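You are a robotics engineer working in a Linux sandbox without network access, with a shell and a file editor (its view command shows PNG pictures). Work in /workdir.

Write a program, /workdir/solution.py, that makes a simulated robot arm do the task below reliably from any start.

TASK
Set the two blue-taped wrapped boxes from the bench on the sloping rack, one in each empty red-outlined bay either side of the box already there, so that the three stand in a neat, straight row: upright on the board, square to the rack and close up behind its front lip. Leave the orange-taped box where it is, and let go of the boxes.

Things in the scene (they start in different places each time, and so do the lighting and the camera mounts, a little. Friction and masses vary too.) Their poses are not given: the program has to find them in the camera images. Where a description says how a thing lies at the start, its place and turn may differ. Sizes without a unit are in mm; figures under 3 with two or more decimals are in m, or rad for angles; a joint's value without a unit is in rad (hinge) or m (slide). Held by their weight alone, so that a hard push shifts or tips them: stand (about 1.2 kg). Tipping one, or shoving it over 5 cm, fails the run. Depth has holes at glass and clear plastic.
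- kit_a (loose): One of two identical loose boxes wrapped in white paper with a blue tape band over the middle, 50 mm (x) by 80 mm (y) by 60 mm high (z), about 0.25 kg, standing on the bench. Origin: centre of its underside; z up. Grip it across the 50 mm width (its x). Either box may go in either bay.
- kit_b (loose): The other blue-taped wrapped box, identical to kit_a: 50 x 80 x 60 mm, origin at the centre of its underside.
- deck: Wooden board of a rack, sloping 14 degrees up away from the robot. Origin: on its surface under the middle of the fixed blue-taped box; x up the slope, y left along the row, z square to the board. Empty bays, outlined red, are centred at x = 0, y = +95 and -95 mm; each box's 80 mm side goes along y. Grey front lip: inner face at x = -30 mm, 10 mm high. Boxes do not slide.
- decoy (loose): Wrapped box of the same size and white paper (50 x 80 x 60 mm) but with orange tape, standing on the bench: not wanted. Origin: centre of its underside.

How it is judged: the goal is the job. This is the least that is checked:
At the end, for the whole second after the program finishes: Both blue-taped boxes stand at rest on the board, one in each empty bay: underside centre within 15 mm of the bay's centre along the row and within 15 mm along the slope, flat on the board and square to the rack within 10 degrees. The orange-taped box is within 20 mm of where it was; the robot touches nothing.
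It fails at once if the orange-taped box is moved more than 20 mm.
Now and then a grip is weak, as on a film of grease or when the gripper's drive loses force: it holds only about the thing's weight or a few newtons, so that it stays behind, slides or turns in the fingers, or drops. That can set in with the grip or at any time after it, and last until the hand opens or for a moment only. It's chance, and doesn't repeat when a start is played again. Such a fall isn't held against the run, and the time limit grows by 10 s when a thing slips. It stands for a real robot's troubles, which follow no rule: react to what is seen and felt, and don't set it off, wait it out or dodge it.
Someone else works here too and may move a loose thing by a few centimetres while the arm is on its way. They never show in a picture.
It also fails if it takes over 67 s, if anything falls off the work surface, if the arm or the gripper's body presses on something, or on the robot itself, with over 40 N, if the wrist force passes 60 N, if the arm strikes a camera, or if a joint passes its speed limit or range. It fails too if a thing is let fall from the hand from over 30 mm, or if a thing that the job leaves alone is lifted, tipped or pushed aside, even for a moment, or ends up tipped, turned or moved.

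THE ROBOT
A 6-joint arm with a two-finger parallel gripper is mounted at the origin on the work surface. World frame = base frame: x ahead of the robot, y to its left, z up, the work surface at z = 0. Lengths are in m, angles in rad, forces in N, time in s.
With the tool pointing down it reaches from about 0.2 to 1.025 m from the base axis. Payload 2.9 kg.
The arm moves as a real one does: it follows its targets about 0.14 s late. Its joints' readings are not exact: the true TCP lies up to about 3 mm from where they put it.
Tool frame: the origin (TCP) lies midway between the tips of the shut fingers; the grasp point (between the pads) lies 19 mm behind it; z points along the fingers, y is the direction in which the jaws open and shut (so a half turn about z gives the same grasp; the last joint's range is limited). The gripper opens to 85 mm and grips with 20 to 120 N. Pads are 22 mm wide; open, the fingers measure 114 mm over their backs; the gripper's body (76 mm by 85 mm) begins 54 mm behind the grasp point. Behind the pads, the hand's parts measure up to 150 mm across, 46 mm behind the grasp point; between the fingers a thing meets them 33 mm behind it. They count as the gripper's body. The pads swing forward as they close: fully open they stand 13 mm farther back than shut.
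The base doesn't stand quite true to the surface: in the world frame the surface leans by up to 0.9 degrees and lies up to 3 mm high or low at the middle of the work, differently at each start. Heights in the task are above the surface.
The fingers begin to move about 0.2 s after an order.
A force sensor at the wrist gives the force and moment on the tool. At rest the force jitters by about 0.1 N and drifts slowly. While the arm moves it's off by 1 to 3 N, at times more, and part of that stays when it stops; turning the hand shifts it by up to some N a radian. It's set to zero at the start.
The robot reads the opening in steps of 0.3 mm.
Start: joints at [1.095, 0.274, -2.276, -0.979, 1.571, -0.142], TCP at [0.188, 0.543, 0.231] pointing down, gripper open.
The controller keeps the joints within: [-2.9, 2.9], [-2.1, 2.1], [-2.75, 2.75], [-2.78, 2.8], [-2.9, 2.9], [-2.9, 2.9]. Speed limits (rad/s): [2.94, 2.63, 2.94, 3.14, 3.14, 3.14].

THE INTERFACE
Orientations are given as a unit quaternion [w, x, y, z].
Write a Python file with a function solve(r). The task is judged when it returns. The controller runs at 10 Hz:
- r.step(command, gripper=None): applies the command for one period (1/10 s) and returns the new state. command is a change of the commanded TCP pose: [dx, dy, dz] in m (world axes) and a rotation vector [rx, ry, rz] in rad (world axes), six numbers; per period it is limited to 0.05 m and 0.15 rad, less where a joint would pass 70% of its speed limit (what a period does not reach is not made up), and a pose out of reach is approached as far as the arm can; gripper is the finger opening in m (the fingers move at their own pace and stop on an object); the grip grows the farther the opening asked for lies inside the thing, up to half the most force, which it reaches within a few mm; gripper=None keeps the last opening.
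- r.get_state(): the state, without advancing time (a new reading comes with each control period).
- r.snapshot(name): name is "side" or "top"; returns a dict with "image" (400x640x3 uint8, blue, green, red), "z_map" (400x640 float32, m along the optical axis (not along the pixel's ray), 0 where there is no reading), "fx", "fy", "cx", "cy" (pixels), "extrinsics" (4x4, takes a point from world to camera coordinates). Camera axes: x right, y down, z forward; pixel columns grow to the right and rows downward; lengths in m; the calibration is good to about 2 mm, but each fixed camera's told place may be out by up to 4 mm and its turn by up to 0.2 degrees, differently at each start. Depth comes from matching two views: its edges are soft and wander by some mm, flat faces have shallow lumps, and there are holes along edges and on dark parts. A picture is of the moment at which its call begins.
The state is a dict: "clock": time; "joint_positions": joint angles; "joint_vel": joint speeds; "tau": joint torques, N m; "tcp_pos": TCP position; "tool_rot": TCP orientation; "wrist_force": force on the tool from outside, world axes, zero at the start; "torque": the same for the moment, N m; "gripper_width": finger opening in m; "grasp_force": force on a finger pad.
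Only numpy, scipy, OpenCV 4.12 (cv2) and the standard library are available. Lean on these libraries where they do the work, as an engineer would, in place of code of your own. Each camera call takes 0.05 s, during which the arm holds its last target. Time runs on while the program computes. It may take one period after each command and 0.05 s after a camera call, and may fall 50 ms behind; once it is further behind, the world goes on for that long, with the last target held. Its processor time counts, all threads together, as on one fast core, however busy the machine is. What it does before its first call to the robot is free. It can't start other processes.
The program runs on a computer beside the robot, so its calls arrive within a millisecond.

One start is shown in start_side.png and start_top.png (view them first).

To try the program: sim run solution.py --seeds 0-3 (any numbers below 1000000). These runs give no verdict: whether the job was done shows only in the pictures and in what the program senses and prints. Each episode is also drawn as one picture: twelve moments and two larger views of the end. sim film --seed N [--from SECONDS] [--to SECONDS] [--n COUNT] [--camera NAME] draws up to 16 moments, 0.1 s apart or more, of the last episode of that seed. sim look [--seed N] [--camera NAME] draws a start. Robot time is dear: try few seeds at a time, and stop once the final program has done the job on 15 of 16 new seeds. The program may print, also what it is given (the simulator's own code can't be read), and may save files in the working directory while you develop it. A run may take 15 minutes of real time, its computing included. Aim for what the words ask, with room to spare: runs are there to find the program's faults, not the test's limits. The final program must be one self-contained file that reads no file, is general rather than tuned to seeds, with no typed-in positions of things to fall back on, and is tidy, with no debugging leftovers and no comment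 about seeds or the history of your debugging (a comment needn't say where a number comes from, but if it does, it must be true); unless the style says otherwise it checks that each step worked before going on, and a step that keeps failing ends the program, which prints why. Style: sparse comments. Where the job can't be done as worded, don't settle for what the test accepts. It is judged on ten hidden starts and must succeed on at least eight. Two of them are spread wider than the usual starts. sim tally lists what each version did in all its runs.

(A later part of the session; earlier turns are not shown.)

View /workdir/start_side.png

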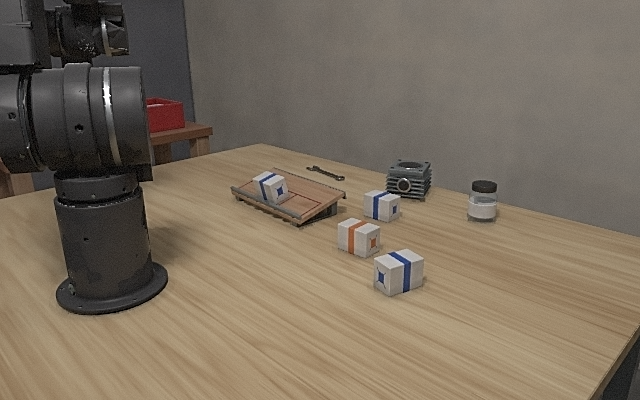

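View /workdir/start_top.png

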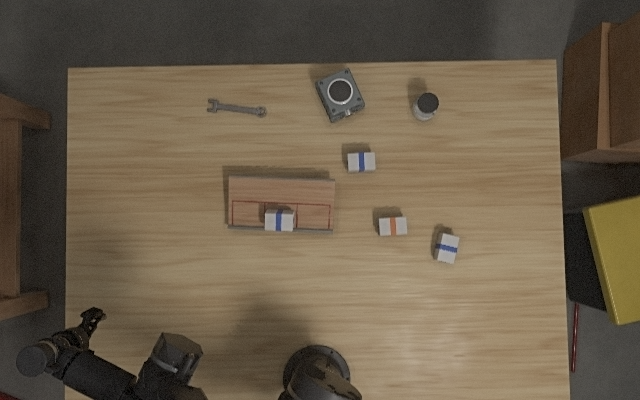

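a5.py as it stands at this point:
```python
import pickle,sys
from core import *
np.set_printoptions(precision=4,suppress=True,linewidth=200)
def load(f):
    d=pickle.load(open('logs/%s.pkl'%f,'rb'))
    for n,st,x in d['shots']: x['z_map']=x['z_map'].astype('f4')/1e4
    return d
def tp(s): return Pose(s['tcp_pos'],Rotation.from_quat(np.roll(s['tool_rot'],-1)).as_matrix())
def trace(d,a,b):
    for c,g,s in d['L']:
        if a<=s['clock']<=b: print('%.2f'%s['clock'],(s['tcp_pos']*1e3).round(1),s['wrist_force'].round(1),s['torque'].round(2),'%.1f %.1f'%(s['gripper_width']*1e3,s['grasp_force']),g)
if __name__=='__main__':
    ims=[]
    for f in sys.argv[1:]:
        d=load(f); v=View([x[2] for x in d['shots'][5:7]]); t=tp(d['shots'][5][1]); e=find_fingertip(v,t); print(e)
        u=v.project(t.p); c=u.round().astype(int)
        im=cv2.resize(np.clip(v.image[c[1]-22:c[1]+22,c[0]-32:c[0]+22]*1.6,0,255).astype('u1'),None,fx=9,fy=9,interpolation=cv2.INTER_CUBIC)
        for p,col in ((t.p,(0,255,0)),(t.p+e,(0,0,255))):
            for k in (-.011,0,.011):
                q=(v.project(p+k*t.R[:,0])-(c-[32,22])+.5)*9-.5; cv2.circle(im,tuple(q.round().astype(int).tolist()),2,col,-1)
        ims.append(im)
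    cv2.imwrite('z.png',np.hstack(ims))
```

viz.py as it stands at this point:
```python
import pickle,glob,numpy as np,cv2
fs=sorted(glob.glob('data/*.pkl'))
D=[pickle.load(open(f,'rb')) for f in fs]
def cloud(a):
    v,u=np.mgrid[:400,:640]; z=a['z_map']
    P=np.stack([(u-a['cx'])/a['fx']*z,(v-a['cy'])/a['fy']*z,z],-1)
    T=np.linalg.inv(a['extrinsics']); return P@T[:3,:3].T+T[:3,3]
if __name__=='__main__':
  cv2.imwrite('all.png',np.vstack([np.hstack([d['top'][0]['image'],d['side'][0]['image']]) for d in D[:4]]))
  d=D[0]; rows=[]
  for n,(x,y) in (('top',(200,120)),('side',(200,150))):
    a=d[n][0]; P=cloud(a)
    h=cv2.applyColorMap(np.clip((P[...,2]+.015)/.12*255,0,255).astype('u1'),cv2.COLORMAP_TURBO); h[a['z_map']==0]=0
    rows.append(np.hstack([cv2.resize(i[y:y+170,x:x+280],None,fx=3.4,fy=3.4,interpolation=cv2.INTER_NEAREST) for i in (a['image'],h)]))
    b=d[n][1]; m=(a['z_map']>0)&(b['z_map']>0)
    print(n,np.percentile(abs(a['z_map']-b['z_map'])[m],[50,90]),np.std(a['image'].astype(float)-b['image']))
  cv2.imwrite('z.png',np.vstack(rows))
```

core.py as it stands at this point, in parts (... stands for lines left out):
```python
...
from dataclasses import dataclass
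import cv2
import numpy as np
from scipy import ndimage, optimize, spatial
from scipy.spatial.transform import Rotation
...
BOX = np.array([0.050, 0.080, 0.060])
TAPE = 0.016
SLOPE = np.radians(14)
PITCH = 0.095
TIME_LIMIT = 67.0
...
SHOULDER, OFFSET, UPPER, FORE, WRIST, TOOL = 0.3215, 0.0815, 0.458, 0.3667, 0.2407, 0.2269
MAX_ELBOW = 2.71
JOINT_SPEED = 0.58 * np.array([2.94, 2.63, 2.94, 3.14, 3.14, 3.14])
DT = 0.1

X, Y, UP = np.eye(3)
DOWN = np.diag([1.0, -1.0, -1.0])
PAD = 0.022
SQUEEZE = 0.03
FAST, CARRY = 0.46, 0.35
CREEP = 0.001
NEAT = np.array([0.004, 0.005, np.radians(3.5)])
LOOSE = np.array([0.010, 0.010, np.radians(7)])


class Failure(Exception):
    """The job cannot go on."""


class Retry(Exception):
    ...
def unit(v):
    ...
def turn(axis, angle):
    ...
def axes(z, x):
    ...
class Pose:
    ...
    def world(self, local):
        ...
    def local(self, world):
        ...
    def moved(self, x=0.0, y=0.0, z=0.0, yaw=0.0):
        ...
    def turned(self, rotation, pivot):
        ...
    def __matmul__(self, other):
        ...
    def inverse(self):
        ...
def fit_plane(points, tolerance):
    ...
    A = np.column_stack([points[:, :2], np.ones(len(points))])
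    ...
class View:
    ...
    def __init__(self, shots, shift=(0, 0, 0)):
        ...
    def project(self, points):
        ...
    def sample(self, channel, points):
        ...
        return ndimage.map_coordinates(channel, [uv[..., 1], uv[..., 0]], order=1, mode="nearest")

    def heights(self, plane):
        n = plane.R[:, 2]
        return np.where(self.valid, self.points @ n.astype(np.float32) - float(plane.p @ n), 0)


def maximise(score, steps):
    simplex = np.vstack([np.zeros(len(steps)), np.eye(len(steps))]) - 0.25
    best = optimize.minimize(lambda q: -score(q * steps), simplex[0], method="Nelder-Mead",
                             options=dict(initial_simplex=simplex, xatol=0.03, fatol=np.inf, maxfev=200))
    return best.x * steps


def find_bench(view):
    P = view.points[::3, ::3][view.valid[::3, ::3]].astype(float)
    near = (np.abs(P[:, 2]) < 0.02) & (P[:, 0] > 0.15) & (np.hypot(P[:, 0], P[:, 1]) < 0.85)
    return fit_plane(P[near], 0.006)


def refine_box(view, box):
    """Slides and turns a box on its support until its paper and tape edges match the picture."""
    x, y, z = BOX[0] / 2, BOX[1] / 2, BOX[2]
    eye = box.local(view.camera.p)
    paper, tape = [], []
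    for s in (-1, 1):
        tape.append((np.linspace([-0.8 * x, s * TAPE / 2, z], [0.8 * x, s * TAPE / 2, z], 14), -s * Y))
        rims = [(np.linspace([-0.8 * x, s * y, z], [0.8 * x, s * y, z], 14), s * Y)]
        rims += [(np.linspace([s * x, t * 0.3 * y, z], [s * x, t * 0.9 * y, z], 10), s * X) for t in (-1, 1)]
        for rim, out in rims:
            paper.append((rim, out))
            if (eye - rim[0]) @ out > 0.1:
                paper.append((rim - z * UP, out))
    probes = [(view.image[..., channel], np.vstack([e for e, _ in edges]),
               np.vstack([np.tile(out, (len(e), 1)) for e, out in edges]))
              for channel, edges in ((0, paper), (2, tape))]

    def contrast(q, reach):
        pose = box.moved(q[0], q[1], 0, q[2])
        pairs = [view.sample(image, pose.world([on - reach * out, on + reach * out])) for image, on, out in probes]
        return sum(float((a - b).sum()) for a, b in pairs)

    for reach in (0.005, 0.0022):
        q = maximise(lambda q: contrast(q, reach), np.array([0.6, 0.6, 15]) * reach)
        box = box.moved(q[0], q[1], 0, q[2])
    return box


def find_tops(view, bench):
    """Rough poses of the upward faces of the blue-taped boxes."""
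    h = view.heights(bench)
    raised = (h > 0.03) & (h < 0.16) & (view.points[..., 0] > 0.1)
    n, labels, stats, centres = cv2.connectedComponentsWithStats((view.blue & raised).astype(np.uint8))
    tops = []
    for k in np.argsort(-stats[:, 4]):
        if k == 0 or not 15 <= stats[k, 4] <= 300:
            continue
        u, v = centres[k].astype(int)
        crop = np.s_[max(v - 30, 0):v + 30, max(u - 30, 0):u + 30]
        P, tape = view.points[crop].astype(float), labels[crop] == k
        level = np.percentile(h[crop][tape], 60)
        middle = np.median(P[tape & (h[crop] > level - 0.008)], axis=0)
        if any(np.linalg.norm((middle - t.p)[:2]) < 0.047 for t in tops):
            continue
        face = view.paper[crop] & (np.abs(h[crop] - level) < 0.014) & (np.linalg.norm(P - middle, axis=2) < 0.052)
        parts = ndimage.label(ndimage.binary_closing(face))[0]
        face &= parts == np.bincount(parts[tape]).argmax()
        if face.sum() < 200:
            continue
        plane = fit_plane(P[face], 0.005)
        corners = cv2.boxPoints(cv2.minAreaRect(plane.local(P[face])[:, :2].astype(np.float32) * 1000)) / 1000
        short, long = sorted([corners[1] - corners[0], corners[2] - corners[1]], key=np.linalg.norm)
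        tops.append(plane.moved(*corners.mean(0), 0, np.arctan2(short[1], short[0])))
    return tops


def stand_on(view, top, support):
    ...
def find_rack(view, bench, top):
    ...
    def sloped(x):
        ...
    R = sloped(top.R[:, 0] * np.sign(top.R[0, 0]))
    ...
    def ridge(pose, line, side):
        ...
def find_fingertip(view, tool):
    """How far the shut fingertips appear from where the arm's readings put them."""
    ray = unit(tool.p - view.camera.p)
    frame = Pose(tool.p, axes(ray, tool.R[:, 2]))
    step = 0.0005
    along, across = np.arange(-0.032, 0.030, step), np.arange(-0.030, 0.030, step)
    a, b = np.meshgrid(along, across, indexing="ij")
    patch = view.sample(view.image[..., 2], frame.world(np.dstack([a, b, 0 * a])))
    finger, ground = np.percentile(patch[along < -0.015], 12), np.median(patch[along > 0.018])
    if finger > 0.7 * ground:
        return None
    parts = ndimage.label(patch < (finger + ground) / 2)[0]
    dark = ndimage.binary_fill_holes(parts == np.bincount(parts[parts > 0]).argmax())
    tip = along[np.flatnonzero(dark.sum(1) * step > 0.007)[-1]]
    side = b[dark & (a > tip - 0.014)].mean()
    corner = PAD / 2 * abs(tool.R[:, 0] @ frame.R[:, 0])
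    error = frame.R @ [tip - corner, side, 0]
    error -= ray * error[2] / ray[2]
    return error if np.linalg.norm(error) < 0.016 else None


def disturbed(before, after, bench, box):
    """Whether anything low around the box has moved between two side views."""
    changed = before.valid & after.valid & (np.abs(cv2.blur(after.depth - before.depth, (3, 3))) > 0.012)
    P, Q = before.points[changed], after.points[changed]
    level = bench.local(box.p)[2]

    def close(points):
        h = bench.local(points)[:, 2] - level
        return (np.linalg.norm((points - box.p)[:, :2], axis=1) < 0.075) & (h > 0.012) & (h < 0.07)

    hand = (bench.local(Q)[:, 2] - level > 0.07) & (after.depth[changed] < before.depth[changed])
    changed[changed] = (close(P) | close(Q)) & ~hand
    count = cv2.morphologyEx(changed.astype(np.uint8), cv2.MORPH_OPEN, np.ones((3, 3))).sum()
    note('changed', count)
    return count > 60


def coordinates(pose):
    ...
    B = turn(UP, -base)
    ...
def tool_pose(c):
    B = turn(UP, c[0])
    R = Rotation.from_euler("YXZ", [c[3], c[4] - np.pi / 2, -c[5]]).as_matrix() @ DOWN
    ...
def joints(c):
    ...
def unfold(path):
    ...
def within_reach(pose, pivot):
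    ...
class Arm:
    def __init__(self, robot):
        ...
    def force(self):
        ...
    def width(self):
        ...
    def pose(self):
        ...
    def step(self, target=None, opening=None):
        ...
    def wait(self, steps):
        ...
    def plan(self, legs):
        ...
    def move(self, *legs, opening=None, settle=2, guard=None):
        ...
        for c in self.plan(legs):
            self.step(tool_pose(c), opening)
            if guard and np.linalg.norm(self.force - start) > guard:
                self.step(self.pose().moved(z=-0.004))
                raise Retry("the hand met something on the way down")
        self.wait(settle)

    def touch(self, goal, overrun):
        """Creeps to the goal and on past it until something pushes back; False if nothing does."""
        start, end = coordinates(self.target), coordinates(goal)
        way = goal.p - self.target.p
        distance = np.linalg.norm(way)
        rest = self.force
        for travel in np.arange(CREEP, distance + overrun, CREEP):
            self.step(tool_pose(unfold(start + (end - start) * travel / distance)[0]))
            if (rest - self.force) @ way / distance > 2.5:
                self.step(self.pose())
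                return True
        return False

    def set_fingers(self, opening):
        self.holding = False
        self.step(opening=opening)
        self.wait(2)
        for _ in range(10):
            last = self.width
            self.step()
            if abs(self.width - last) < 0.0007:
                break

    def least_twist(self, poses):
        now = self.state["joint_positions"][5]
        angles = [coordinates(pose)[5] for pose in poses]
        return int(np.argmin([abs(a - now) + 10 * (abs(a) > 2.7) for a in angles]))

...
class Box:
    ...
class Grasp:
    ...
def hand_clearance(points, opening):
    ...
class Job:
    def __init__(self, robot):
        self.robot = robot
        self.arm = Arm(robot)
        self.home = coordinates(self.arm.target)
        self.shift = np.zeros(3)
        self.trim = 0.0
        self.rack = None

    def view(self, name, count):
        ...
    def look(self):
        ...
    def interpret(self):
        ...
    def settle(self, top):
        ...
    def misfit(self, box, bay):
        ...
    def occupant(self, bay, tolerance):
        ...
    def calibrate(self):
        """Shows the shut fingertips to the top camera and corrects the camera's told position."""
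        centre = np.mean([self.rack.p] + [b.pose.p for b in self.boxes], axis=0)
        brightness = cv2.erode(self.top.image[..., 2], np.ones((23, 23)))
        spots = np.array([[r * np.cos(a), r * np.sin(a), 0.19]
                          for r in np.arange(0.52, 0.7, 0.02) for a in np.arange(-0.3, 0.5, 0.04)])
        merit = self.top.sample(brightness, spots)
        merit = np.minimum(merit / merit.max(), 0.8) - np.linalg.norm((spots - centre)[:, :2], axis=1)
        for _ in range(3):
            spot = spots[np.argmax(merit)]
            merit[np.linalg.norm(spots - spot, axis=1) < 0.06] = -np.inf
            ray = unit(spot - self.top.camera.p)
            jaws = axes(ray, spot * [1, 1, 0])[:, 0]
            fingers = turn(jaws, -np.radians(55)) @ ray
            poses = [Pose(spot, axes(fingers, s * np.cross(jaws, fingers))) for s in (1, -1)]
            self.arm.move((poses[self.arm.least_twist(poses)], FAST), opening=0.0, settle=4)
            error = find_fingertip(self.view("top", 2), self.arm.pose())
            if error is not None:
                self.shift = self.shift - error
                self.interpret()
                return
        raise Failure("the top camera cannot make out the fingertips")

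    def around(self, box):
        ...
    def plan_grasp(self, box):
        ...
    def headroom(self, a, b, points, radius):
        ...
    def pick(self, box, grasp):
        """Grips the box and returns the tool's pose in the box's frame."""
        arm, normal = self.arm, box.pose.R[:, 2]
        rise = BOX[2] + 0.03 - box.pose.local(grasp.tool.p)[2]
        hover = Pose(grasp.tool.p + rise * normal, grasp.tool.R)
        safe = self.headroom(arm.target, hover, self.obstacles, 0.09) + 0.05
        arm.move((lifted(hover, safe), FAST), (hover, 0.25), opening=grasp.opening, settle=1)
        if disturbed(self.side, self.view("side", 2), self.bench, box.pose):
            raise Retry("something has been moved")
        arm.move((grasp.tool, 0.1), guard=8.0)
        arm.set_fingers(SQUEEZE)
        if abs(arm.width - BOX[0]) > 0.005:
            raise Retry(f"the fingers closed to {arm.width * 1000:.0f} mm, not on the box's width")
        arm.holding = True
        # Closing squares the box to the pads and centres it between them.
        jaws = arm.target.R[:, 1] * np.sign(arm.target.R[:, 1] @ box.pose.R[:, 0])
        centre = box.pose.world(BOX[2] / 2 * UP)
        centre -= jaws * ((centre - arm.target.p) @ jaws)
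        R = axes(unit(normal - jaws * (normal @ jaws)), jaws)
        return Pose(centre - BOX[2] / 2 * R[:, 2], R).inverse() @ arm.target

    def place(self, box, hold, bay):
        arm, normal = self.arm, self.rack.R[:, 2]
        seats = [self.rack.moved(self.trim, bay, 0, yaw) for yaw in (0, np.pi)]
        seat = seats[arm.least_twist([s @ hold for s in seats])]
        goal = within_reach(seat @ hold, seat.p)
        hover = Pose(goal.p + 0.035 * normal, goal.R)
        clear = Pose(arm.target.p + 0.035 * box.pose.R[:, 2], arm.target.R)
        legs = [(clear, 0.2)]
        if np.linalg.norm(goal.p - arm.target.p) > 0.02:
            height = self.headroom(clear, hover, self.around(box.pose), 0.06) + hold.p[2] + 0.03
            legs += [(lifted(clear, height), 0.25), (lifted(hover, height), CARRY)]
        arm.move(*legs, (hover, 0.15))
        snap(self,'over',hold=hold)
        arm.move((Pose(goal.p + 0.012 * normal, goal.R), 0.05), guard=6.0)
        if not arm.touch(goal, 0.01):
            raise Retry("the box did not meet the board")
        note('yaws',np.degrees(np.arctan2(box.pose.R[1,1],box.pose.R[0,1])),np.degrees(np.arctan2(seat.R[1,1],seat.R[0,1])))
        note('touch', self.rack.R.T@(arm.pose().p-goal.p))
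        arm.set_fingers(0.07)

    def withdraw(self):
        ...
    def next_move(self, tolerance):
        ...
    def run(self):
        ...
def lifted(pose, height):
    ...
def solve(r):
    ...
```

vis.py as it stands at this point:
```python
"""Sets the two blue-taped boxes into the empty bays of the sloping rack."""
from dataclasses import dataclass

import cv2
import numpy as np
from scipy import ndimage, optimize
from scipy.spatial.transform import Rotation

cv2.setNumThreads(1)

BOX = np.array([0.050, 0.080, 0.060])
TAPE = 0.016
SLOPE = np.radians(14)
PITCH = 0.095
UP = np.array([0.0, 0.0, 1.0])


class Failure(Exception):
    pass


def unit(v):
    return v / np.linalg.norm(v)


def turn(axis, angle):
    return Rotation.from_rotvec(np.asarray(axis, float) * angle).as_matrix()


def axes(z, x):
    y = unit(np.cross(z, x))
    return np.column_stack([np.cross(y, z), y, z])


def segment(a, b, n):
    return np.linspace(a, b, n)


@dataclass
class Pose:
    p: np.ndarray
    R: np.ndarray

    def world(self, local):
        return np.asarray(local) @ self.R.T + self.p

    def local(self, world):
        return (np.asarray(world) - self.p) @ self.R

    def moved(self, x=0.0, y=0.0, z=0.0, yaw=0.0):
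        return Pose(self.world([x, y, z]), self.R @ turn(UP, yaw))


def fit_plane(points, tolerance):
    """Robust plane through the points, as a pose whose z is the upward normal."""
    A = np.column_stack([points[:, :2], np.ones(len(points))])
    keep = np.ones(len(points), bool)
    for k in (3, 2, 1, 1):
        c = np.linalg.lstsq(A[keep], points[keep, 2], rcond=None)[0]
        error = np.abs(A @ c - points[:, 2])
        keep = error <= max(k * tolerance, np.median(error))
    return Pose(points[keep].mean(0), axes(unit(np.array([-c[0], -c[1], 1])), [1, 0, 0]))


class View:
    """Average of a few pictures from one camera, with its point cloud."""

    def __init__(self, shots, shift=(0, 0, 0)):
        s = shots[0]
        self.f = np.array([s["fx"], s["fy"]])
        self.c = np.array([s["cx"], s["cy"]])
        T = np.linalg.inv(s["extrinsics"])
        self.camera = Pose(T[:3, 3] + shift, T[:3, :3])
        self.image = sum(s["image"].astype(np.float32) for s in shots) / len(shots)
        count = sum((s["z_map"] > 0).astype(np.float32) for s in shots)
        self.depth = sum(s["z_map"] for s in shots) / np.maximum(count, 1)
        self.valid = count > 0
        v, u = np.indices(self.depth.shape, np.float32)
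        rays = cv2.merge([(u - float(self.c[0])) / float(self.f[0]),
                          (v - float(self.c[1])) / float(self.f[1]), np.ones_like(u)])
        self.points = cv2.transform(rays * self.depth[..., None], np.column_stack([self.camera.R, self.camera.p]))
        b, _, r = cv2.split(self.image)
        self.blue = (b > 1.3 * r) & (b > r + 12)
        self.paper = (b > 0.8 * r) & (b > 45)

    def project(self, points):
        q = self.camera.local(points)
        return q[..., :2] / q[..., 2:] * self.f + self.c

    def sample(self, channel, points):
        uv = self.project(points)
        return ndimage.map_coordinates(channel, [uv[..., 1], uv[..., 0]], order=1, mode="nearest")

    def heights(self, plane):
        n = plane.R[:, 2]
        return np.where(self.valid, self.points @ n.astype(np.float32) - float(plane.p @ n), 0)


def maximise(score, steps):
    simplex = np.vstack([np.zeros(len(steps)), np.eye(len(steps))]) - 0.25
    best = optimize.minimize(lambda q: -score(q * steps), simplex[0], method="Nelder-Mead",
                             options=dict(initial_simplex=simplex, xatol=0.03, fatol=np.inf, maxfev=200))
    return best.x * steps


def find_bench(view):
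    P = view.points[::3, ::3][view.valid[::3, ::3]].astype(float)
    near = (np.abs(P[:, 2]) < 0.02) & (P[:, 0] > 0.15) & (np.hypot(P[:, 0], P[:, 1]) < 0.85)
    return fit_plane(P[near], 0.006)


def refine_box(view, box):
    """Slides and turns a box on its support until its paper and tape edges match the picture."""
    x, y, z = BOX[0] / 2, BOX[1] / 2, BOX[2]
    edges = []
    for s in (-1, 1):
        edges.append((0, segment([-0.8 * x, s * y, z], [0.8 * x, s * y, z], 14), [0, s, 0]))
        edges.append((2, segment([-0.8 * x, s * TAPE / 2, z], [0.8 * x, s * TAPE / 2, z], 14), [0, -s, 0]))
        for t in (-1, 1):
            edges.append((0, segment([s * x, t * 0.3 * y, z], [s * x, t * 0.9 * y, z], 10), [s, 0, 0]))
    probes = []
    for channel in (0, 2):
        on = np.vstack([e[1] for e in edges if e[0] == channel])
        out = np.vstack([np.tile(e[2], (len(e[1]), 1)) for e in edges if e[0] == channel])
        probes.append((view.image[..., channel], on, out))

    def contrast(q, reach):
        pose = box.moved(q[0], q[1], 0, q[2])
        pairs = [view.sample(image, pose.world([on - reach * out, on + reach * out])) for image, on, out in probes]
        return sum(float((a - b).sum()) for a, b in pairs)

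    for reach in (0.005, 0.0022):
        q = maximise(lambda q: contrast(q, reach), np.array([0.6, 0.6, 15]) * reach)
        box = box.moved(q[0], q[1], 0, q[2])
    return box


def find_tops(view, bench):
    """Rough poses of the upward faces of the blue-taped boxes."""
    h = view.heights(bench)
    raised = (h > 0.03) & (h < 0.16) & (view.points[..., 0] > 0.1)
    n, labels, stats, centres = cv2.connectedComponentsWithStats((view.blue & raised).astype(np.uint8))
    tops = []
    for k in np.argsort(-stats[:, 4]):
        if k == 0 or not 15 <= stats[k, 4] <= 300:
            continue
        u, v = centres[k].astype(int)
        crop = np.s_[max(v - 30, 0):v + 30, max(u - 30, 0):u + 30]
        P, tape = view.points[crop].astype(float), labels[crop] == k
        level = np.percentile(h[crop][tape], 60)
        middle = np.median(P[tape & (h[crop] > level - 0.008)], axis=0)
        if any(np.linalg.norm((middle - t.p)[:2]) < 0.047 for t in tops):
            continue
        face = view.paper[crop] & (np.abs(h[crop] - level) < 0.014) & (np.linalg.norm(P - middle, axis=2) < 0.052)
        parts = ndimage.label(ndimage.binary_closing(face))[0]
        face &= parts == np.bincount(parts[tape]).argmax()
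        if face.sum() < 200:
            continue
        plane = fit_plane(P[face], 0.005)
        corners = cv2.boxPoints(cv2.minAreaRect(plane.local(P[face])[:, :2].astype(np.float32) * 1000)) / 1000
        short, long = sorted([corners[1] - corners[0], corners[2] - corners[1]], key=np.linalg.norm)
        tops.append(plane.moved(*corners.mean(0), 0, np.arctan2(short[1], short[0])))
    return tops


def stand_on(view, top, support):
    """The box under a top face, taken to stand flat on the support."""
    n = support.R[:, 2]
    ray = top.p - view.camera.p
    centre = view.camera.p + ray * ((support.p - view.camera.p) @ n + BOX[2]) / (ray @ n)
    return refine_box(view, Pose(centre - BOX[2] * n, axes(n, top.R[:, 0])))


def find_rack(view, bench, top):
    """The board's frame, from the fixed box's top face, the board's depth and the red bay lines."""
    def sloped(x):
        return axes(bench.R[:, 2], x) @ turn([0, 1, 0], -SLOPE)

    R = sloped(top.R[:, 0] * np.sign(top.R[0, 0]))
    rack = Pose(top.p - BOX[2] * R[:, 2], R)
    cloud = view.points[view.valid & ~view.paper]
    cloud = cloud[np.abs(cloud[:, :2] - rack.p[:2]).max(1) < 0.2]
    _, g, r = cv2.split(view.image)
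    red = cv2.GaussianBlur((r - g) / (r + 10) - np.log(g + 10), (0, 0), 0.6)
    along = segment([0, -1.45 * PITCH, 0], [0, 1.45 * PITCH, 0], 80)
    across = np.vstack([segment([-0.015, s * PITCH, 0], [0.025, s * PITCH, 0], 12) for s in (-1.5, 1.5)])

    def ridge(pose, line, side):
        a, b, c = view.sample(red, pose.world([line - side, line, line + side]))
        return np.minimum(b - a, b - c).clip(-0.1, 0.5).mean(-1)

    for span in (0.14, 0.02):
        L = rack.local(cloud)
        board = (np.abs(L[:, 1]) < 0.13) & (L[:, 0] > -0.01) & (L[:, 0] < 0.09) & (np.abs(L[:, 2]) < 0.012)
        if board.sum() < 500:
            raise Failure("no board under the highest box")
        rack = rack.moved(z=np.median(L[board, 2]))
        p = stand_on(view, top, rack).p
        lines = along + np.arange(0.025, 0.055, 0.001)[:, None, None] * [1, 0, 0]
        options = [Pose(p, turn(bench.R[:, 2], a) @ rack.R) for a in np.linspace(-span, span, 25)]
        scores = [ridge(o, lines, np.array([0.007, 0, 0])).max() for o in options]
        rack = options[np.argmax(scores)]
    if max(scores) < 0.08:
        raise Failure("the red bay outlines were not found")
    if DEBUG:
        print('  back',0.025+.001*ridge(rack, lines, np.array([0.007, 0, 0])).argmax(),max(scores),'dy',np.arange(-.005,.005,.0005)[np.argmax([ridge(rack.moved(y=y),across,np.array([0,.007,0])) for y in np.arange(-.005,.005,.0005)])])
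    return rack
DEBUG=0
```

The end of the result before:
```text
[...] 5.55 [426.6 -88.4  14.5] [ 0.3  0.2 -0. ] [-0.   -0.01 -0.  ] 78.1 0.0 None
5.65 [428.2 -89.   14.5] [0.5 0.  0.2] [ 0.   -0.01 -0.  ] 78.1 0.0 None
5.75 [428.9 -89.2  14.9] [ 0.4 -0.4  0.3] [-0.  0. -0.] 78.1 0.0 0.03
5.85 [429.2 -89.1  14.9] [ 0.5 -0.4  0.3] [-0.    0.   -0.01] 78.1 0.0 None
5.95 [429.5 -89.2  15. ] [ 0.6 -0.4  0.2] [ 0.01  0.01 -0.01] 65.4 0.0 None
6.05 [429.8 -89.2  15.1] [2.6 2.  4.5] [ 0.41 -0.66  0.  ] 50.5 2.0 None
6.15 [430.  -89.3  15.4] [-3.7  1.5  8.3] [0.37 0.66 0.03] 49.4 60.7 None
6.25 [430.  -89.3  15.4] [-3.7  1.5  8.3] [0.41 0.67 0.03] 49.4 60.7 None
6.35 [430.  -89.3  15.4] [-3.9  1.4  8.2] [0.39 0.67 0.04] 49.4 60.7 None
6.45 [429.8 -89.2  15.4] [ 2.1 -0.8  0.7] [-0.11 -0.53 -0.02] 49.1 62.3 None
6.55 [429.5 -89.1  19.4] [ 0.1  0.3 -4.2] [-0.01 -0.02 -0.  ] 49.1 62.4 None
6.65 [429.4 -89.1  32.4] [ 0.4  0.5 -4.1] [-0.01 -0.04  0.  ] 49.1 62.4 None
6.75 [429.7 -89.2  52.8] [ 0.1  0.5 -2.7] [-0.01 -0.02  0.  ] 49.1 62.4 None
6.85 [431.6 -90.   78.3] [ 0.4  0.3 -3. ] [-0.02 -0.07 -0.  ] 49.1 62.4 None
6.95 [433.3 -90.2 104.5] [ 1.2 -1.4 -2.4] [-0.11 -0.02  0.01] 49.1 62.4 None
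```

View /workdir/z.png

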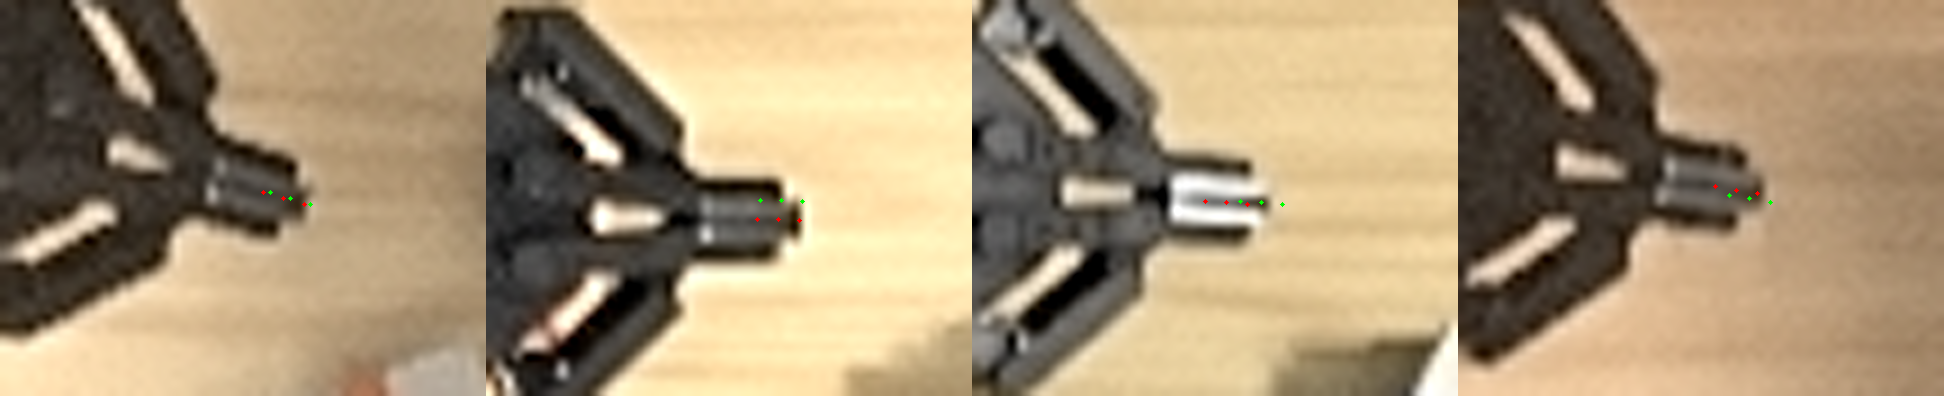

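```bash
cd /workdir; cat > a6.py <<'E'
from a5 import *
ims=[]
for f in sys.argv[1:]:
    d=load(f); v=View([x[2] for x in d['shots'][5:7]]); t=tp(d['shots'][5][1]); e=find_fingertip(v,t)
    fr=Pose(t.p+e,axes(unit(t.p-v.camera.p),t.R[:,2]))
    a,b=np.meshgrid(np.arange(-.09,.02,.000125),np.arange(-.055,.055,.000125))
    uv=v.project(fr.world(np.dstack([a,b,0*a]))).astype('f4')
    im=np.clip(cv2.remap(v.image,uv[...,0],uv[...,1],cv2.INTER_CUBIC)*1.5,0,255).astype('u1')
    for k in range(0,880,80):
        cv2.line(im,(k,0),(k,880),(0,200,0)); cv2.line(im,(0,k+40),(880,k+40),(0,200,0)); cv2.putText(im,str(k//8-90),(k+2,14),0,.5,(0,0,255)); cv2.putText(im,str(k//8-50),(845,k+38),0,.5,(0,0,255))
    ims.append(im)
cv2.imwrite('z.png',np.vstack([np.hstack(ims[:2]),np.hstack(ims[2:])]))
E
python3 a6.py 53380 80879 25829 39759
```

View /workdir/z.png

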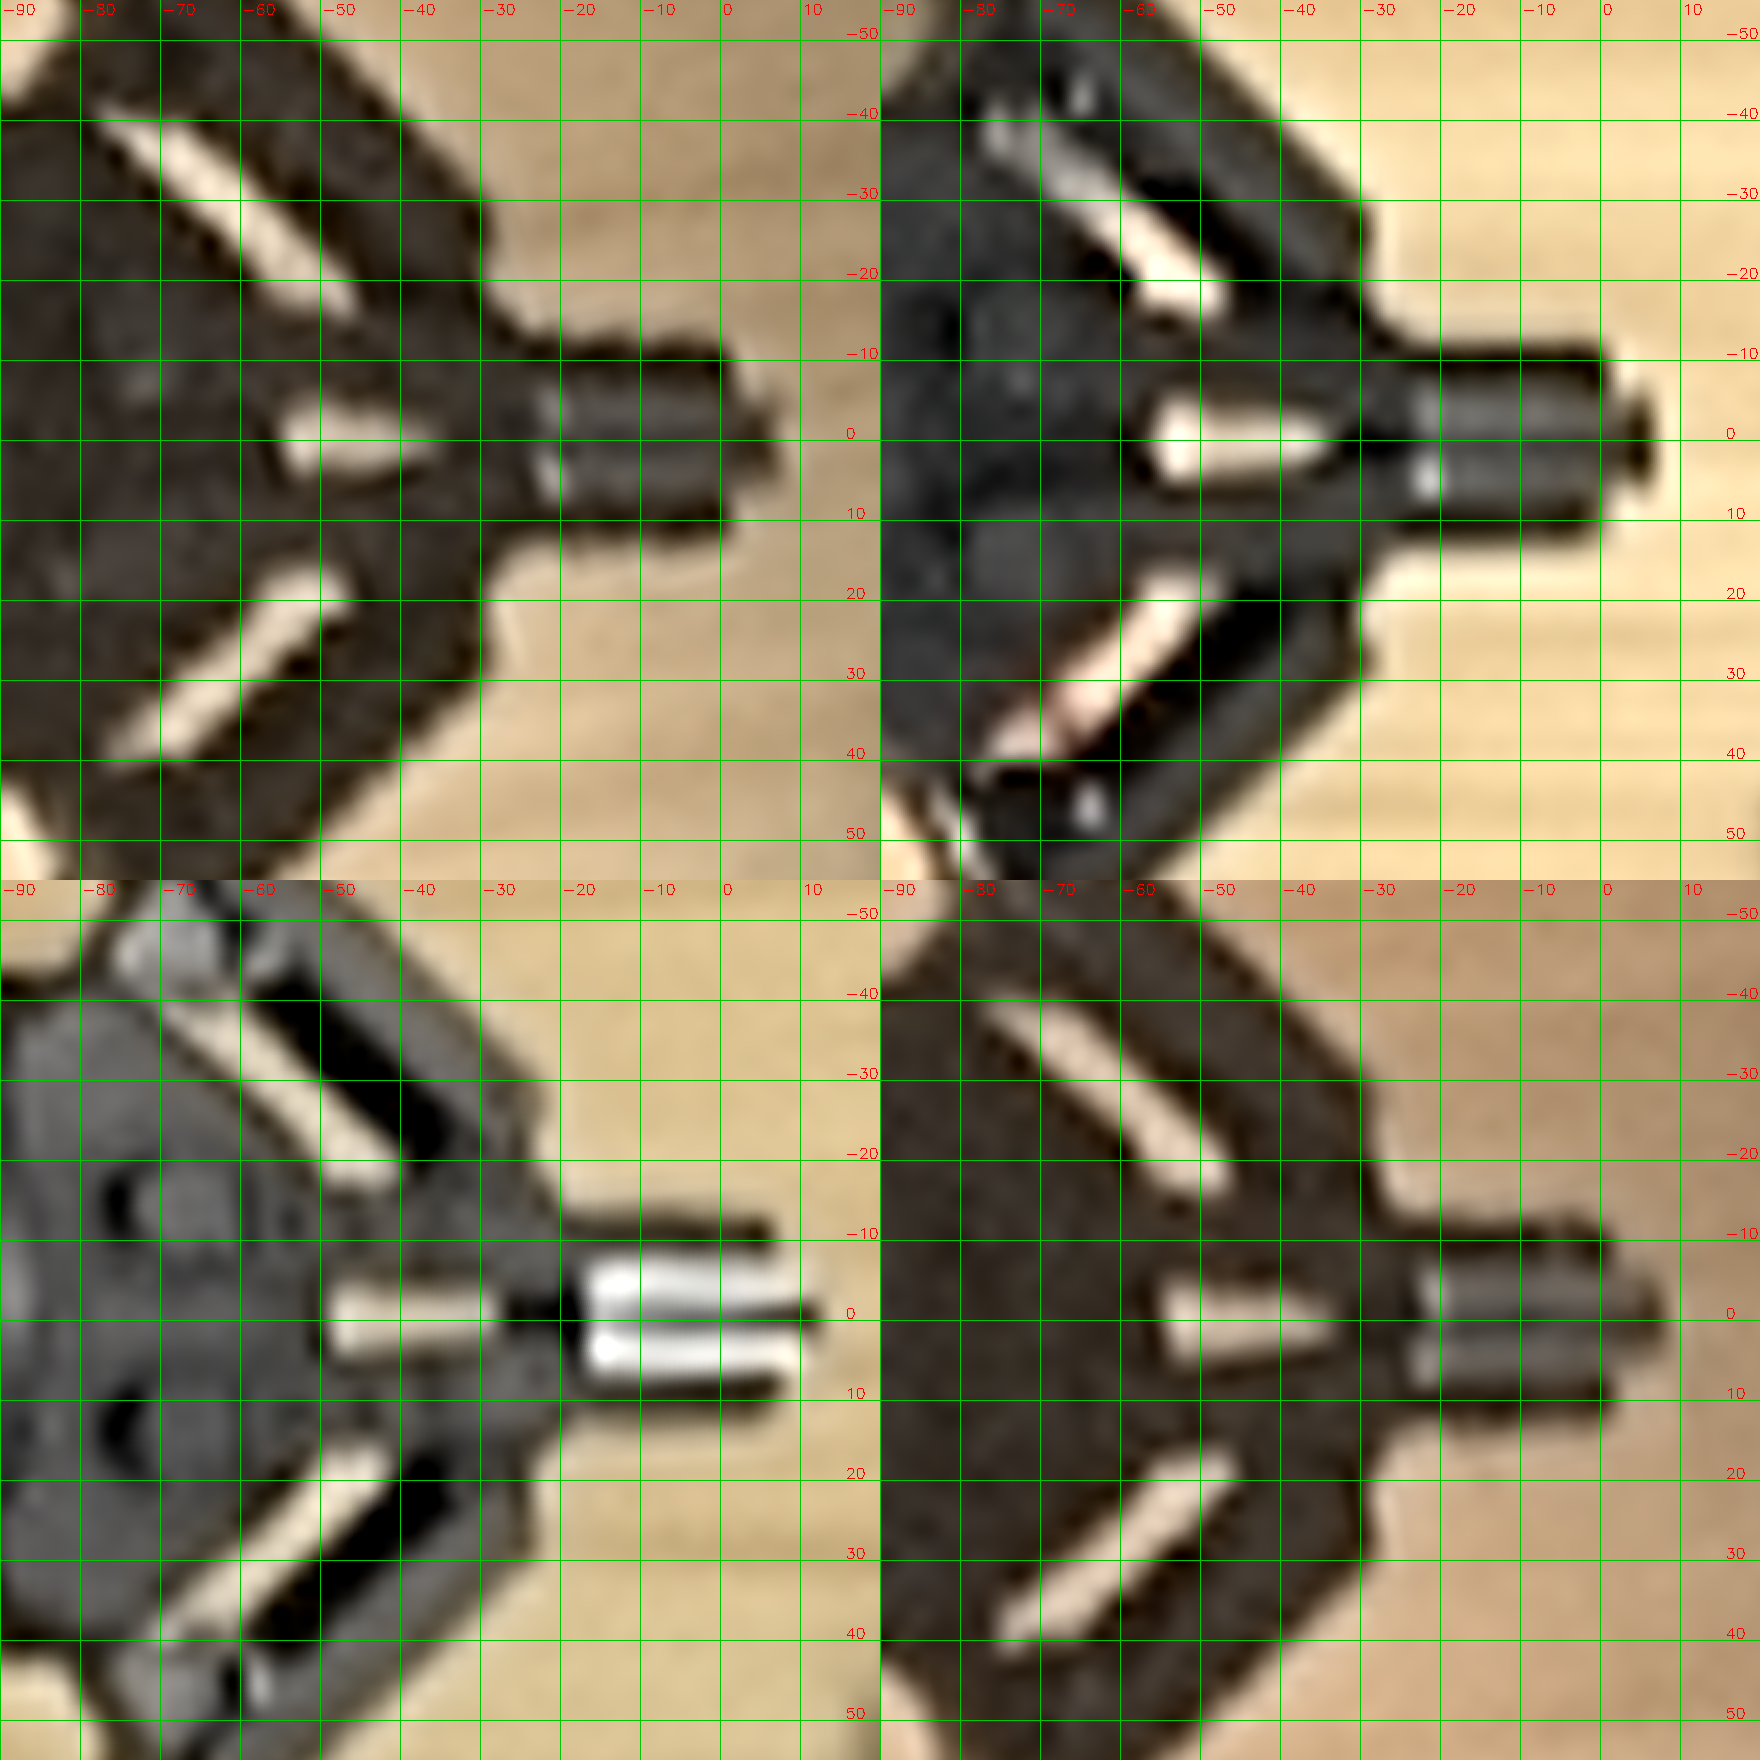

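```bash
cd /workdir; python3 - <<'E'
s=open('core.py').read()
def between(a,b,new):
    global s
    i=s.index(a); j=s.index(b,i); s=s[:i]+new+s[j:]
def rep(a,b):
    global s
    assert s.count(a)==1,(a,s.count(a)); s=s.replace(a,b)
rep("SQUEEZE = 0.03\n",'''SQUEEZE = 0.03
FIRM = 30.0
# Half the shut hand's outline seen at SHOW to the line of sight: (along, across) from the TCP, in mm.
SHOW = np.radians(55)
OUTLINE = [((-1.2, 8), (-1.2, 12)), ((-4, 13), (-22, 13)), ((-31.5, 19), (-31.5, 28)), ((-33.5, 31.5), (-52.5, 49.5))]
''')
rep("CREEP = 0.001\n","")
rep("np.radians(55)) @ ray","SHOW) @ ray")
between("def maximise","def find_bench",'''def maximise(score, grids):
    """Best point of a grid, polished by a simplex search. The score takes one point per row."""
    trials = np.stack(np.meshgrid(*grids), -1).reshape(-1, len(grids))
    start = trials[np.argmax(score(trials))]
    steps = np.array([g[1] - g[0] for g in grids])
    simplex = 0.5 * np.vstack([np.zeros(len(steps)), np.eye(len(steps))])
    best = optimize.minimize(lambda q: -score((start + q * steps)[None])[0], simplex[0], method="Nelder-Mead",
                             options=dict(initial_simplex=simplex, xatol=0.04, fatol=np.inf, maxfev=120))
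    return start + best.x * steps, -best.fun


def edge_contrast(view, channel, frame, edges, reach):
    """Score of (x, y, turn) offsets of the frame: brightness just inside the edges less that outside."""
    on = np.vstack([points for points, _ in edges])
    out = np.vstack([np.tile(normal, (len(points), 1)) for points, normal in edges])
    probes = np.vstack([on - reach * out, on + reach * out])
    sign = np.repeat([1.0, -1.0], len(on))

    def score(q):
        yaw = q[:, 2:] if q.shape[1] > 2 else np.zeros((len(q), 1))
        x = q[:, :1] + np.cos(yaw) * probes[:, 0] - np.sin(yaw) * probes[:, 1]
        y = q[:, 1:2] + np.sin(yaw) * probes[:, 0] + np.cos(yaw) * probes[:, 1]
        return view.sample(channel, frame.world(np.dstack([x, y, 0 * x + probes[:, 2]]))) @ sign

    return score


''')
between("    probes = [(view.image[..., channel]","def find_tops",'''    for reach, grid in ((0.004, np.linspace(-0.01, 0.01, 5)), (0.0022, np.linspace(-0.002, 0.002, 3))):
        rims = edge_contrast(view, view.image[..., 0], box, paper, reach)
        band = edge_contrast(view, view.image[..., 2], box, tape, reach)
        q, _ = maximise(lambda q: rims(q) + band(q), [grid, grid, 20 * grid])
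        box = box.moved(q[0], q[1], 0, q[2])
    return box


''')
between("        corners = cv2.boxPoints","    return tops",'''        band = plane.local(P[tape])
        band = band[band[:, 2] > np.median(band[:, 2]) - 0.007, :2]
        across = np.linalg.eigh(np.cov(band.T))[1][:, 1]
        tops.append(plane.moved(*band.mean(0), 0, np.arctan2(across[1], across[0])))
''')
between("    step = 0.0005\n","def disturbed",'''    edges = []
    for ends in OUTLINE:
        for s in (-1, 1):
            a, b = np.pad(np.array(ends) * [1, s], ((0, 0), (0, 1))) / 1000
            count = int(np.linalg.norm(b - a) / 0.001)
            edges.append((np.linspace(a, b, count), s * unit(np.cross(b - a, UP))))
    darkness = -np.log(view.image[..., 2] + 20)
    grid = np.linspace(-0.014, 0.014, 15)
    q, score = maximise(edge_contrast(view, darkness, frame, edges, 0.0022), [grid, grid])
    note('hand',q,score / sum(len(points) for points, _ in edges))
    if score / sum(len(points) for points, _ in edges) < 0.25:
        return None
    error = frame.R @ [q[0], q[1], 0]
    return error - ray * error[2] / ray[2]


''')
between("    def touch(","    def set_fingers",'''    def touch(self, goal, overrun):
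        """Creeps to the goal and on past it until something pushes back; False if nothing does."""
        start, end = coordinates(self.target), coordinates(goal)
        way = goal.p - self.target.p
        distance = np.linalg.norm(way)
        rest, travel = self.force, 0.0
        while travel < distance + overrun:
            travel += 0.0013 if travel < distance - 0.005 else 0.0007
            self.step(tool_pose(unfold(start + (end - start) * travel / distance)[0]))
            if (rest - self.force) @ way / distance > 2.5:
                self.step(Pose(self.target.p - 0.0012 * way / distance, self.target.R))
                return True
        return False

    def lift(self, goal):
        """Lifts what is held; stops and returns False as soon as the grip feels weak."""
        for c in self.plan([(goal, 0.12)]):
            if self.state["grasp_force"] < FIRM:
                return False
            self.step(tool_pose(c))
        return True

''')
between("        arm.set_fingers(SQUEEZE)","        # Closing squares",'''        for _ in range(4):
            arm.set_fingers(SQUEEZE)
            if abs(arm.width - BOX[0]) > 0.005:
                raise Retry(f"the fingers closed to {arm.width * 1000:.0f} mm, not on the box's width")
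            arm.holding = True
            if arm.lift(Pose(grasp.tool.p + 0.04 * normal, grasp.tool.R)):
                return self.hold(box, grasp.tool)
            print(f"{arm.state['clock']:.1f} s: the grip is weak; setting the box down to grip it again")
            if np.linalg.norm(arm.target.p - grasp.tool.p) > 0.001:
                arm.touch(grasp.tool, 0.0)
            arm.set_fingers(min(grasp.opening, 0.066))
            arm.move((grasp.tool, 0.05), settle=0)
        raise Retry("the grip stays weak")

    @staticmethod
    def hold(box, tool):
''')
between("        # Closing squares","    def place",'''        """The tool's pose in the box's frame, once closing has squared and centred the box between the pads."""
        normal = box.pose.R[:, 2]
        jaws = tool.R[:, 1] * np.sign(tool.R[:, 1] @ box.pose.R[:, 0])
        centre = box.pose.world(BOX[2] / 2 * UP)
        centre -= jaws * ((centre - tool.p) @ jaws)
        R = axes(unit(normal - jaws * (normal @ jaws)), jaws)
        return Pose(centre - BOX[2] / 2 * R[:, 2], R).inverse() @ tool

''')
between("        hover = Pose(goal.p + 0.035","        if not arm.touch",'''        # High enough for a box that has slid down to the fingertips.
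        hover = Pose(goal.p + 0.036 * normal, goal.R)
        legs = []
        if np.linalg.norm(seat.p - box.pose.p) > 0.02:
            height = self.headroom(arm.target, hover, self.around(box.pose), 0.06) + hold.p[2] + 0.035
            legs = [(lifted(arm.target, height), 0.25), (lifted(hover, height), CARRY)]
        arm.move(*legs, (hover, 0.15))
''')
rep("self.rack.moved(self.trim, bay, 0, yaw)","self.rack.moved(0, bay, 0, yaw)")
rep("        self.trim = 0.0\n","")
rep('"""Grips the box and returns','"""Grips and lifts the box, and returns')
open('core.py','w').write(s)
s=open('dbg.py').read()
s=s.replace("        sh=[","""        g=None;ev=[]
        for c,gg,x in _L:
            g=gg if gg is not None else g
            if g==0.03 and x['gripper_width']<.0503 and x['gripper_width']>.045 and x['grasp_force']<45: ev.append((round(x['clock'],1),round(x['grasp_force'])))
        print('  weak',ev)
        sh=[""")
open('dbg.py','w').write(s)
E
cat > a7.py <<'E'
from viz import D
import core,time,vis
from a5 import *
core.note=lambda *a:print(*a)
for f in (53380,80879,25829,39759):
    d=load(f); v=View([x[2] for x in d['shots'][5:7]]); t=tp(d['shots'][5][1]); print(find_fingertip(v,t))
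for d in D:
    o=[]
    for m in (vis,core):
        t=time.time();v=m.View(d['top'][:2]); b=m.find_bench(v); tops=m.find_tops(v,b)
        tops.sort(key=lambda t:-t.p[2]); rack=m.find_rack(v,b,tops[0])
        o.append([rack]+sorted([m.stand_on(v,t,b) for t in tops[1:]],key=lambda p:p.p[0]))
    print('%.2f'%(time.time()-t),[(round(np.linalg.norm(a.p-b.p)*1e3,1).item(),round(57.3*(a.R[:,0]@b.R[:,1]),1).item()) for a,b in zip(*o)],[(round(b.local(t.p)[2]*1e3-60,1).item(),round(np.arccos(t.R[:,2]@b.R[:,2]),2).item()) for t in tops[1:]],(round(rack.local(tops[0].p)[2]*1e3-60,1).item(),round(np.arccos(tops[0].R[:,2]@rack.R[:,2]),2).item()))
E
OMP_NUM_THREADS=1 python3 a7.py
```

```text
hand [0.0007 0.0005] 0.8941924446507504
[-0.0007 -0.0005  0.    ]
hand [0.001 0.006] 1.0321448518518817
[-0.0061 -0.0009  0.    ]
hand [-0.0016  0.0003] 0.6495274577224464
[-0.0002  0.0016  0.    ]
hand [-0.0012 -0.0016] 0.8106307523292408
[0.0018 0.0009 0.    ]
0.19 [(0.5, -0.1), (0.0, -0.1), (0.6, 0.2)] [(0.8, 0.07), (-2.4, 0.07)] (-1.7, 0.07)
0.18 [(0.0, 0.0), (0.0, 0.0), (0.6, -0.0)] [(-0.3, 0.03), (-0.3, 0.03)] (-2.1, 0.07)
0.20 [(0.0, 0.0), (0.7, -0.2), (0.2, 0.1)] [(0.2, 0.06), (-2.7, 0.03)] (0.5, 0.09)
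0.19 [(0.4, -0.1), (0.1, -0.2), (0.1, 0.0)] [(-0.1, 0.06), (-1.1, 0.09)] (0.4, 0.11)
0.18 [(0.4, 0.1), (0.8, 0.1), (0.9, -0.2)] [(0.5, 0.04), (-0.6, 0.11)] (-0.4, 0.08)
0.20 [(0.4, -0.0), (0.9, -0.3), (0.4, -0.1)] [(-0.1, 0.12), (-0.7, 0.07)] (-1.2, 0.12)
0.20 [(0.2, 0.1), (0.0, -0.0), (0.7, 0.1)] [(0.3, 0.08), (-1.3, 0.06)] (-0.3, 0.1)
0.20 [(0.3, 0.0), (0.9, -0.1), (0.1, 0.2)] [(0.6, 0.07), (-2.7, 0.04)] (1.8, 0.02)
0.16 [(0.4, -0.0), (0.0, -0.0), (0.2, 0.1)] [(-2.1, 0.08), (-1.5, 0.02)] (-4.8, 0.02)
0.19 [(0.4, 0.1), (0.0, 0.0), (0.0, 0.0)] [(0.4, 0.07), (-1.4, 0.04)] (0.7, 0.07)
0.19 [(0.0, -0.1), (0.4, 0.2), (0.2, 0.2)] [(-1.6, 0.07), (-1.8, 0.04)] (-1.6, 0.1)
0.19 [(0.5, 0.1), (0.1, -0.3), (0.0, 0.0)] [(-2.6, 0.04), (-0.8, 0.08)] (-3.4, 0.14)
0.18 [(0.4, 0.0), (0.0, -0.0), (0.4, 0.4)] [(-2.0, 0.05), (-2.6, 0.1)] (0.5, 0.11)
0.19 [(0.4, 0.1), (0.0, -0.0), (0.6, -0.0)] [(-1.2, 0.02), (-1.8, 0.14)] (-0.3, 0.04)
0.20 [(0.6, 0.1), (0.1, 0.1), (0.5, 0.0)] [(-2.6, 0.03), (-1.1, 0.11)] (-0.3, 0.1)
0.19 [(0.6, -0.1), (0.0, 0.0), (0.0, -0.0)] [(-0.9, 0.02), (-2.0, 0.01)] (-3.3, 0.06)
0.20 [(0.1, 0.0), (0.2, -0.1), (0.3, 0.4)] [(0.8, 0.05), (-1.3, 0.05)] (-0.4, 0.08)
0.20 [(0.5, -0.1), (0.6, -0.3), (0.0, 0.0)] [(-1.3, 0.05), (-2.2, 0.07)] (-2.0, 0.09)
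0.20 [(0.9, 0.0), (0.1, -0.0), (0.0, 0.1)] [(-2.4, 0.04), (-1.7, 0.02)] (-1.6, 0.09)
0.18 [(0.4, 0.0), (0.0, 0.0), (0.0, 0.1)] [(0.9, 0.06), (-0.7, 0.04)] (0.4, 0.16)
0.20 [(0.5, 0.0), (0.8, 0.0), (0.6, -0.4)] [(-0.6, 0.07), (-1.2, 0.06)] (-2.2, 0.09)
0.20 [(0.1, 0.0), (0.2, -0.1), (0.2, 0.1)] [(-1.9, 0.07), (-2.4, 0.11)] (-1.5, 0.13)
```

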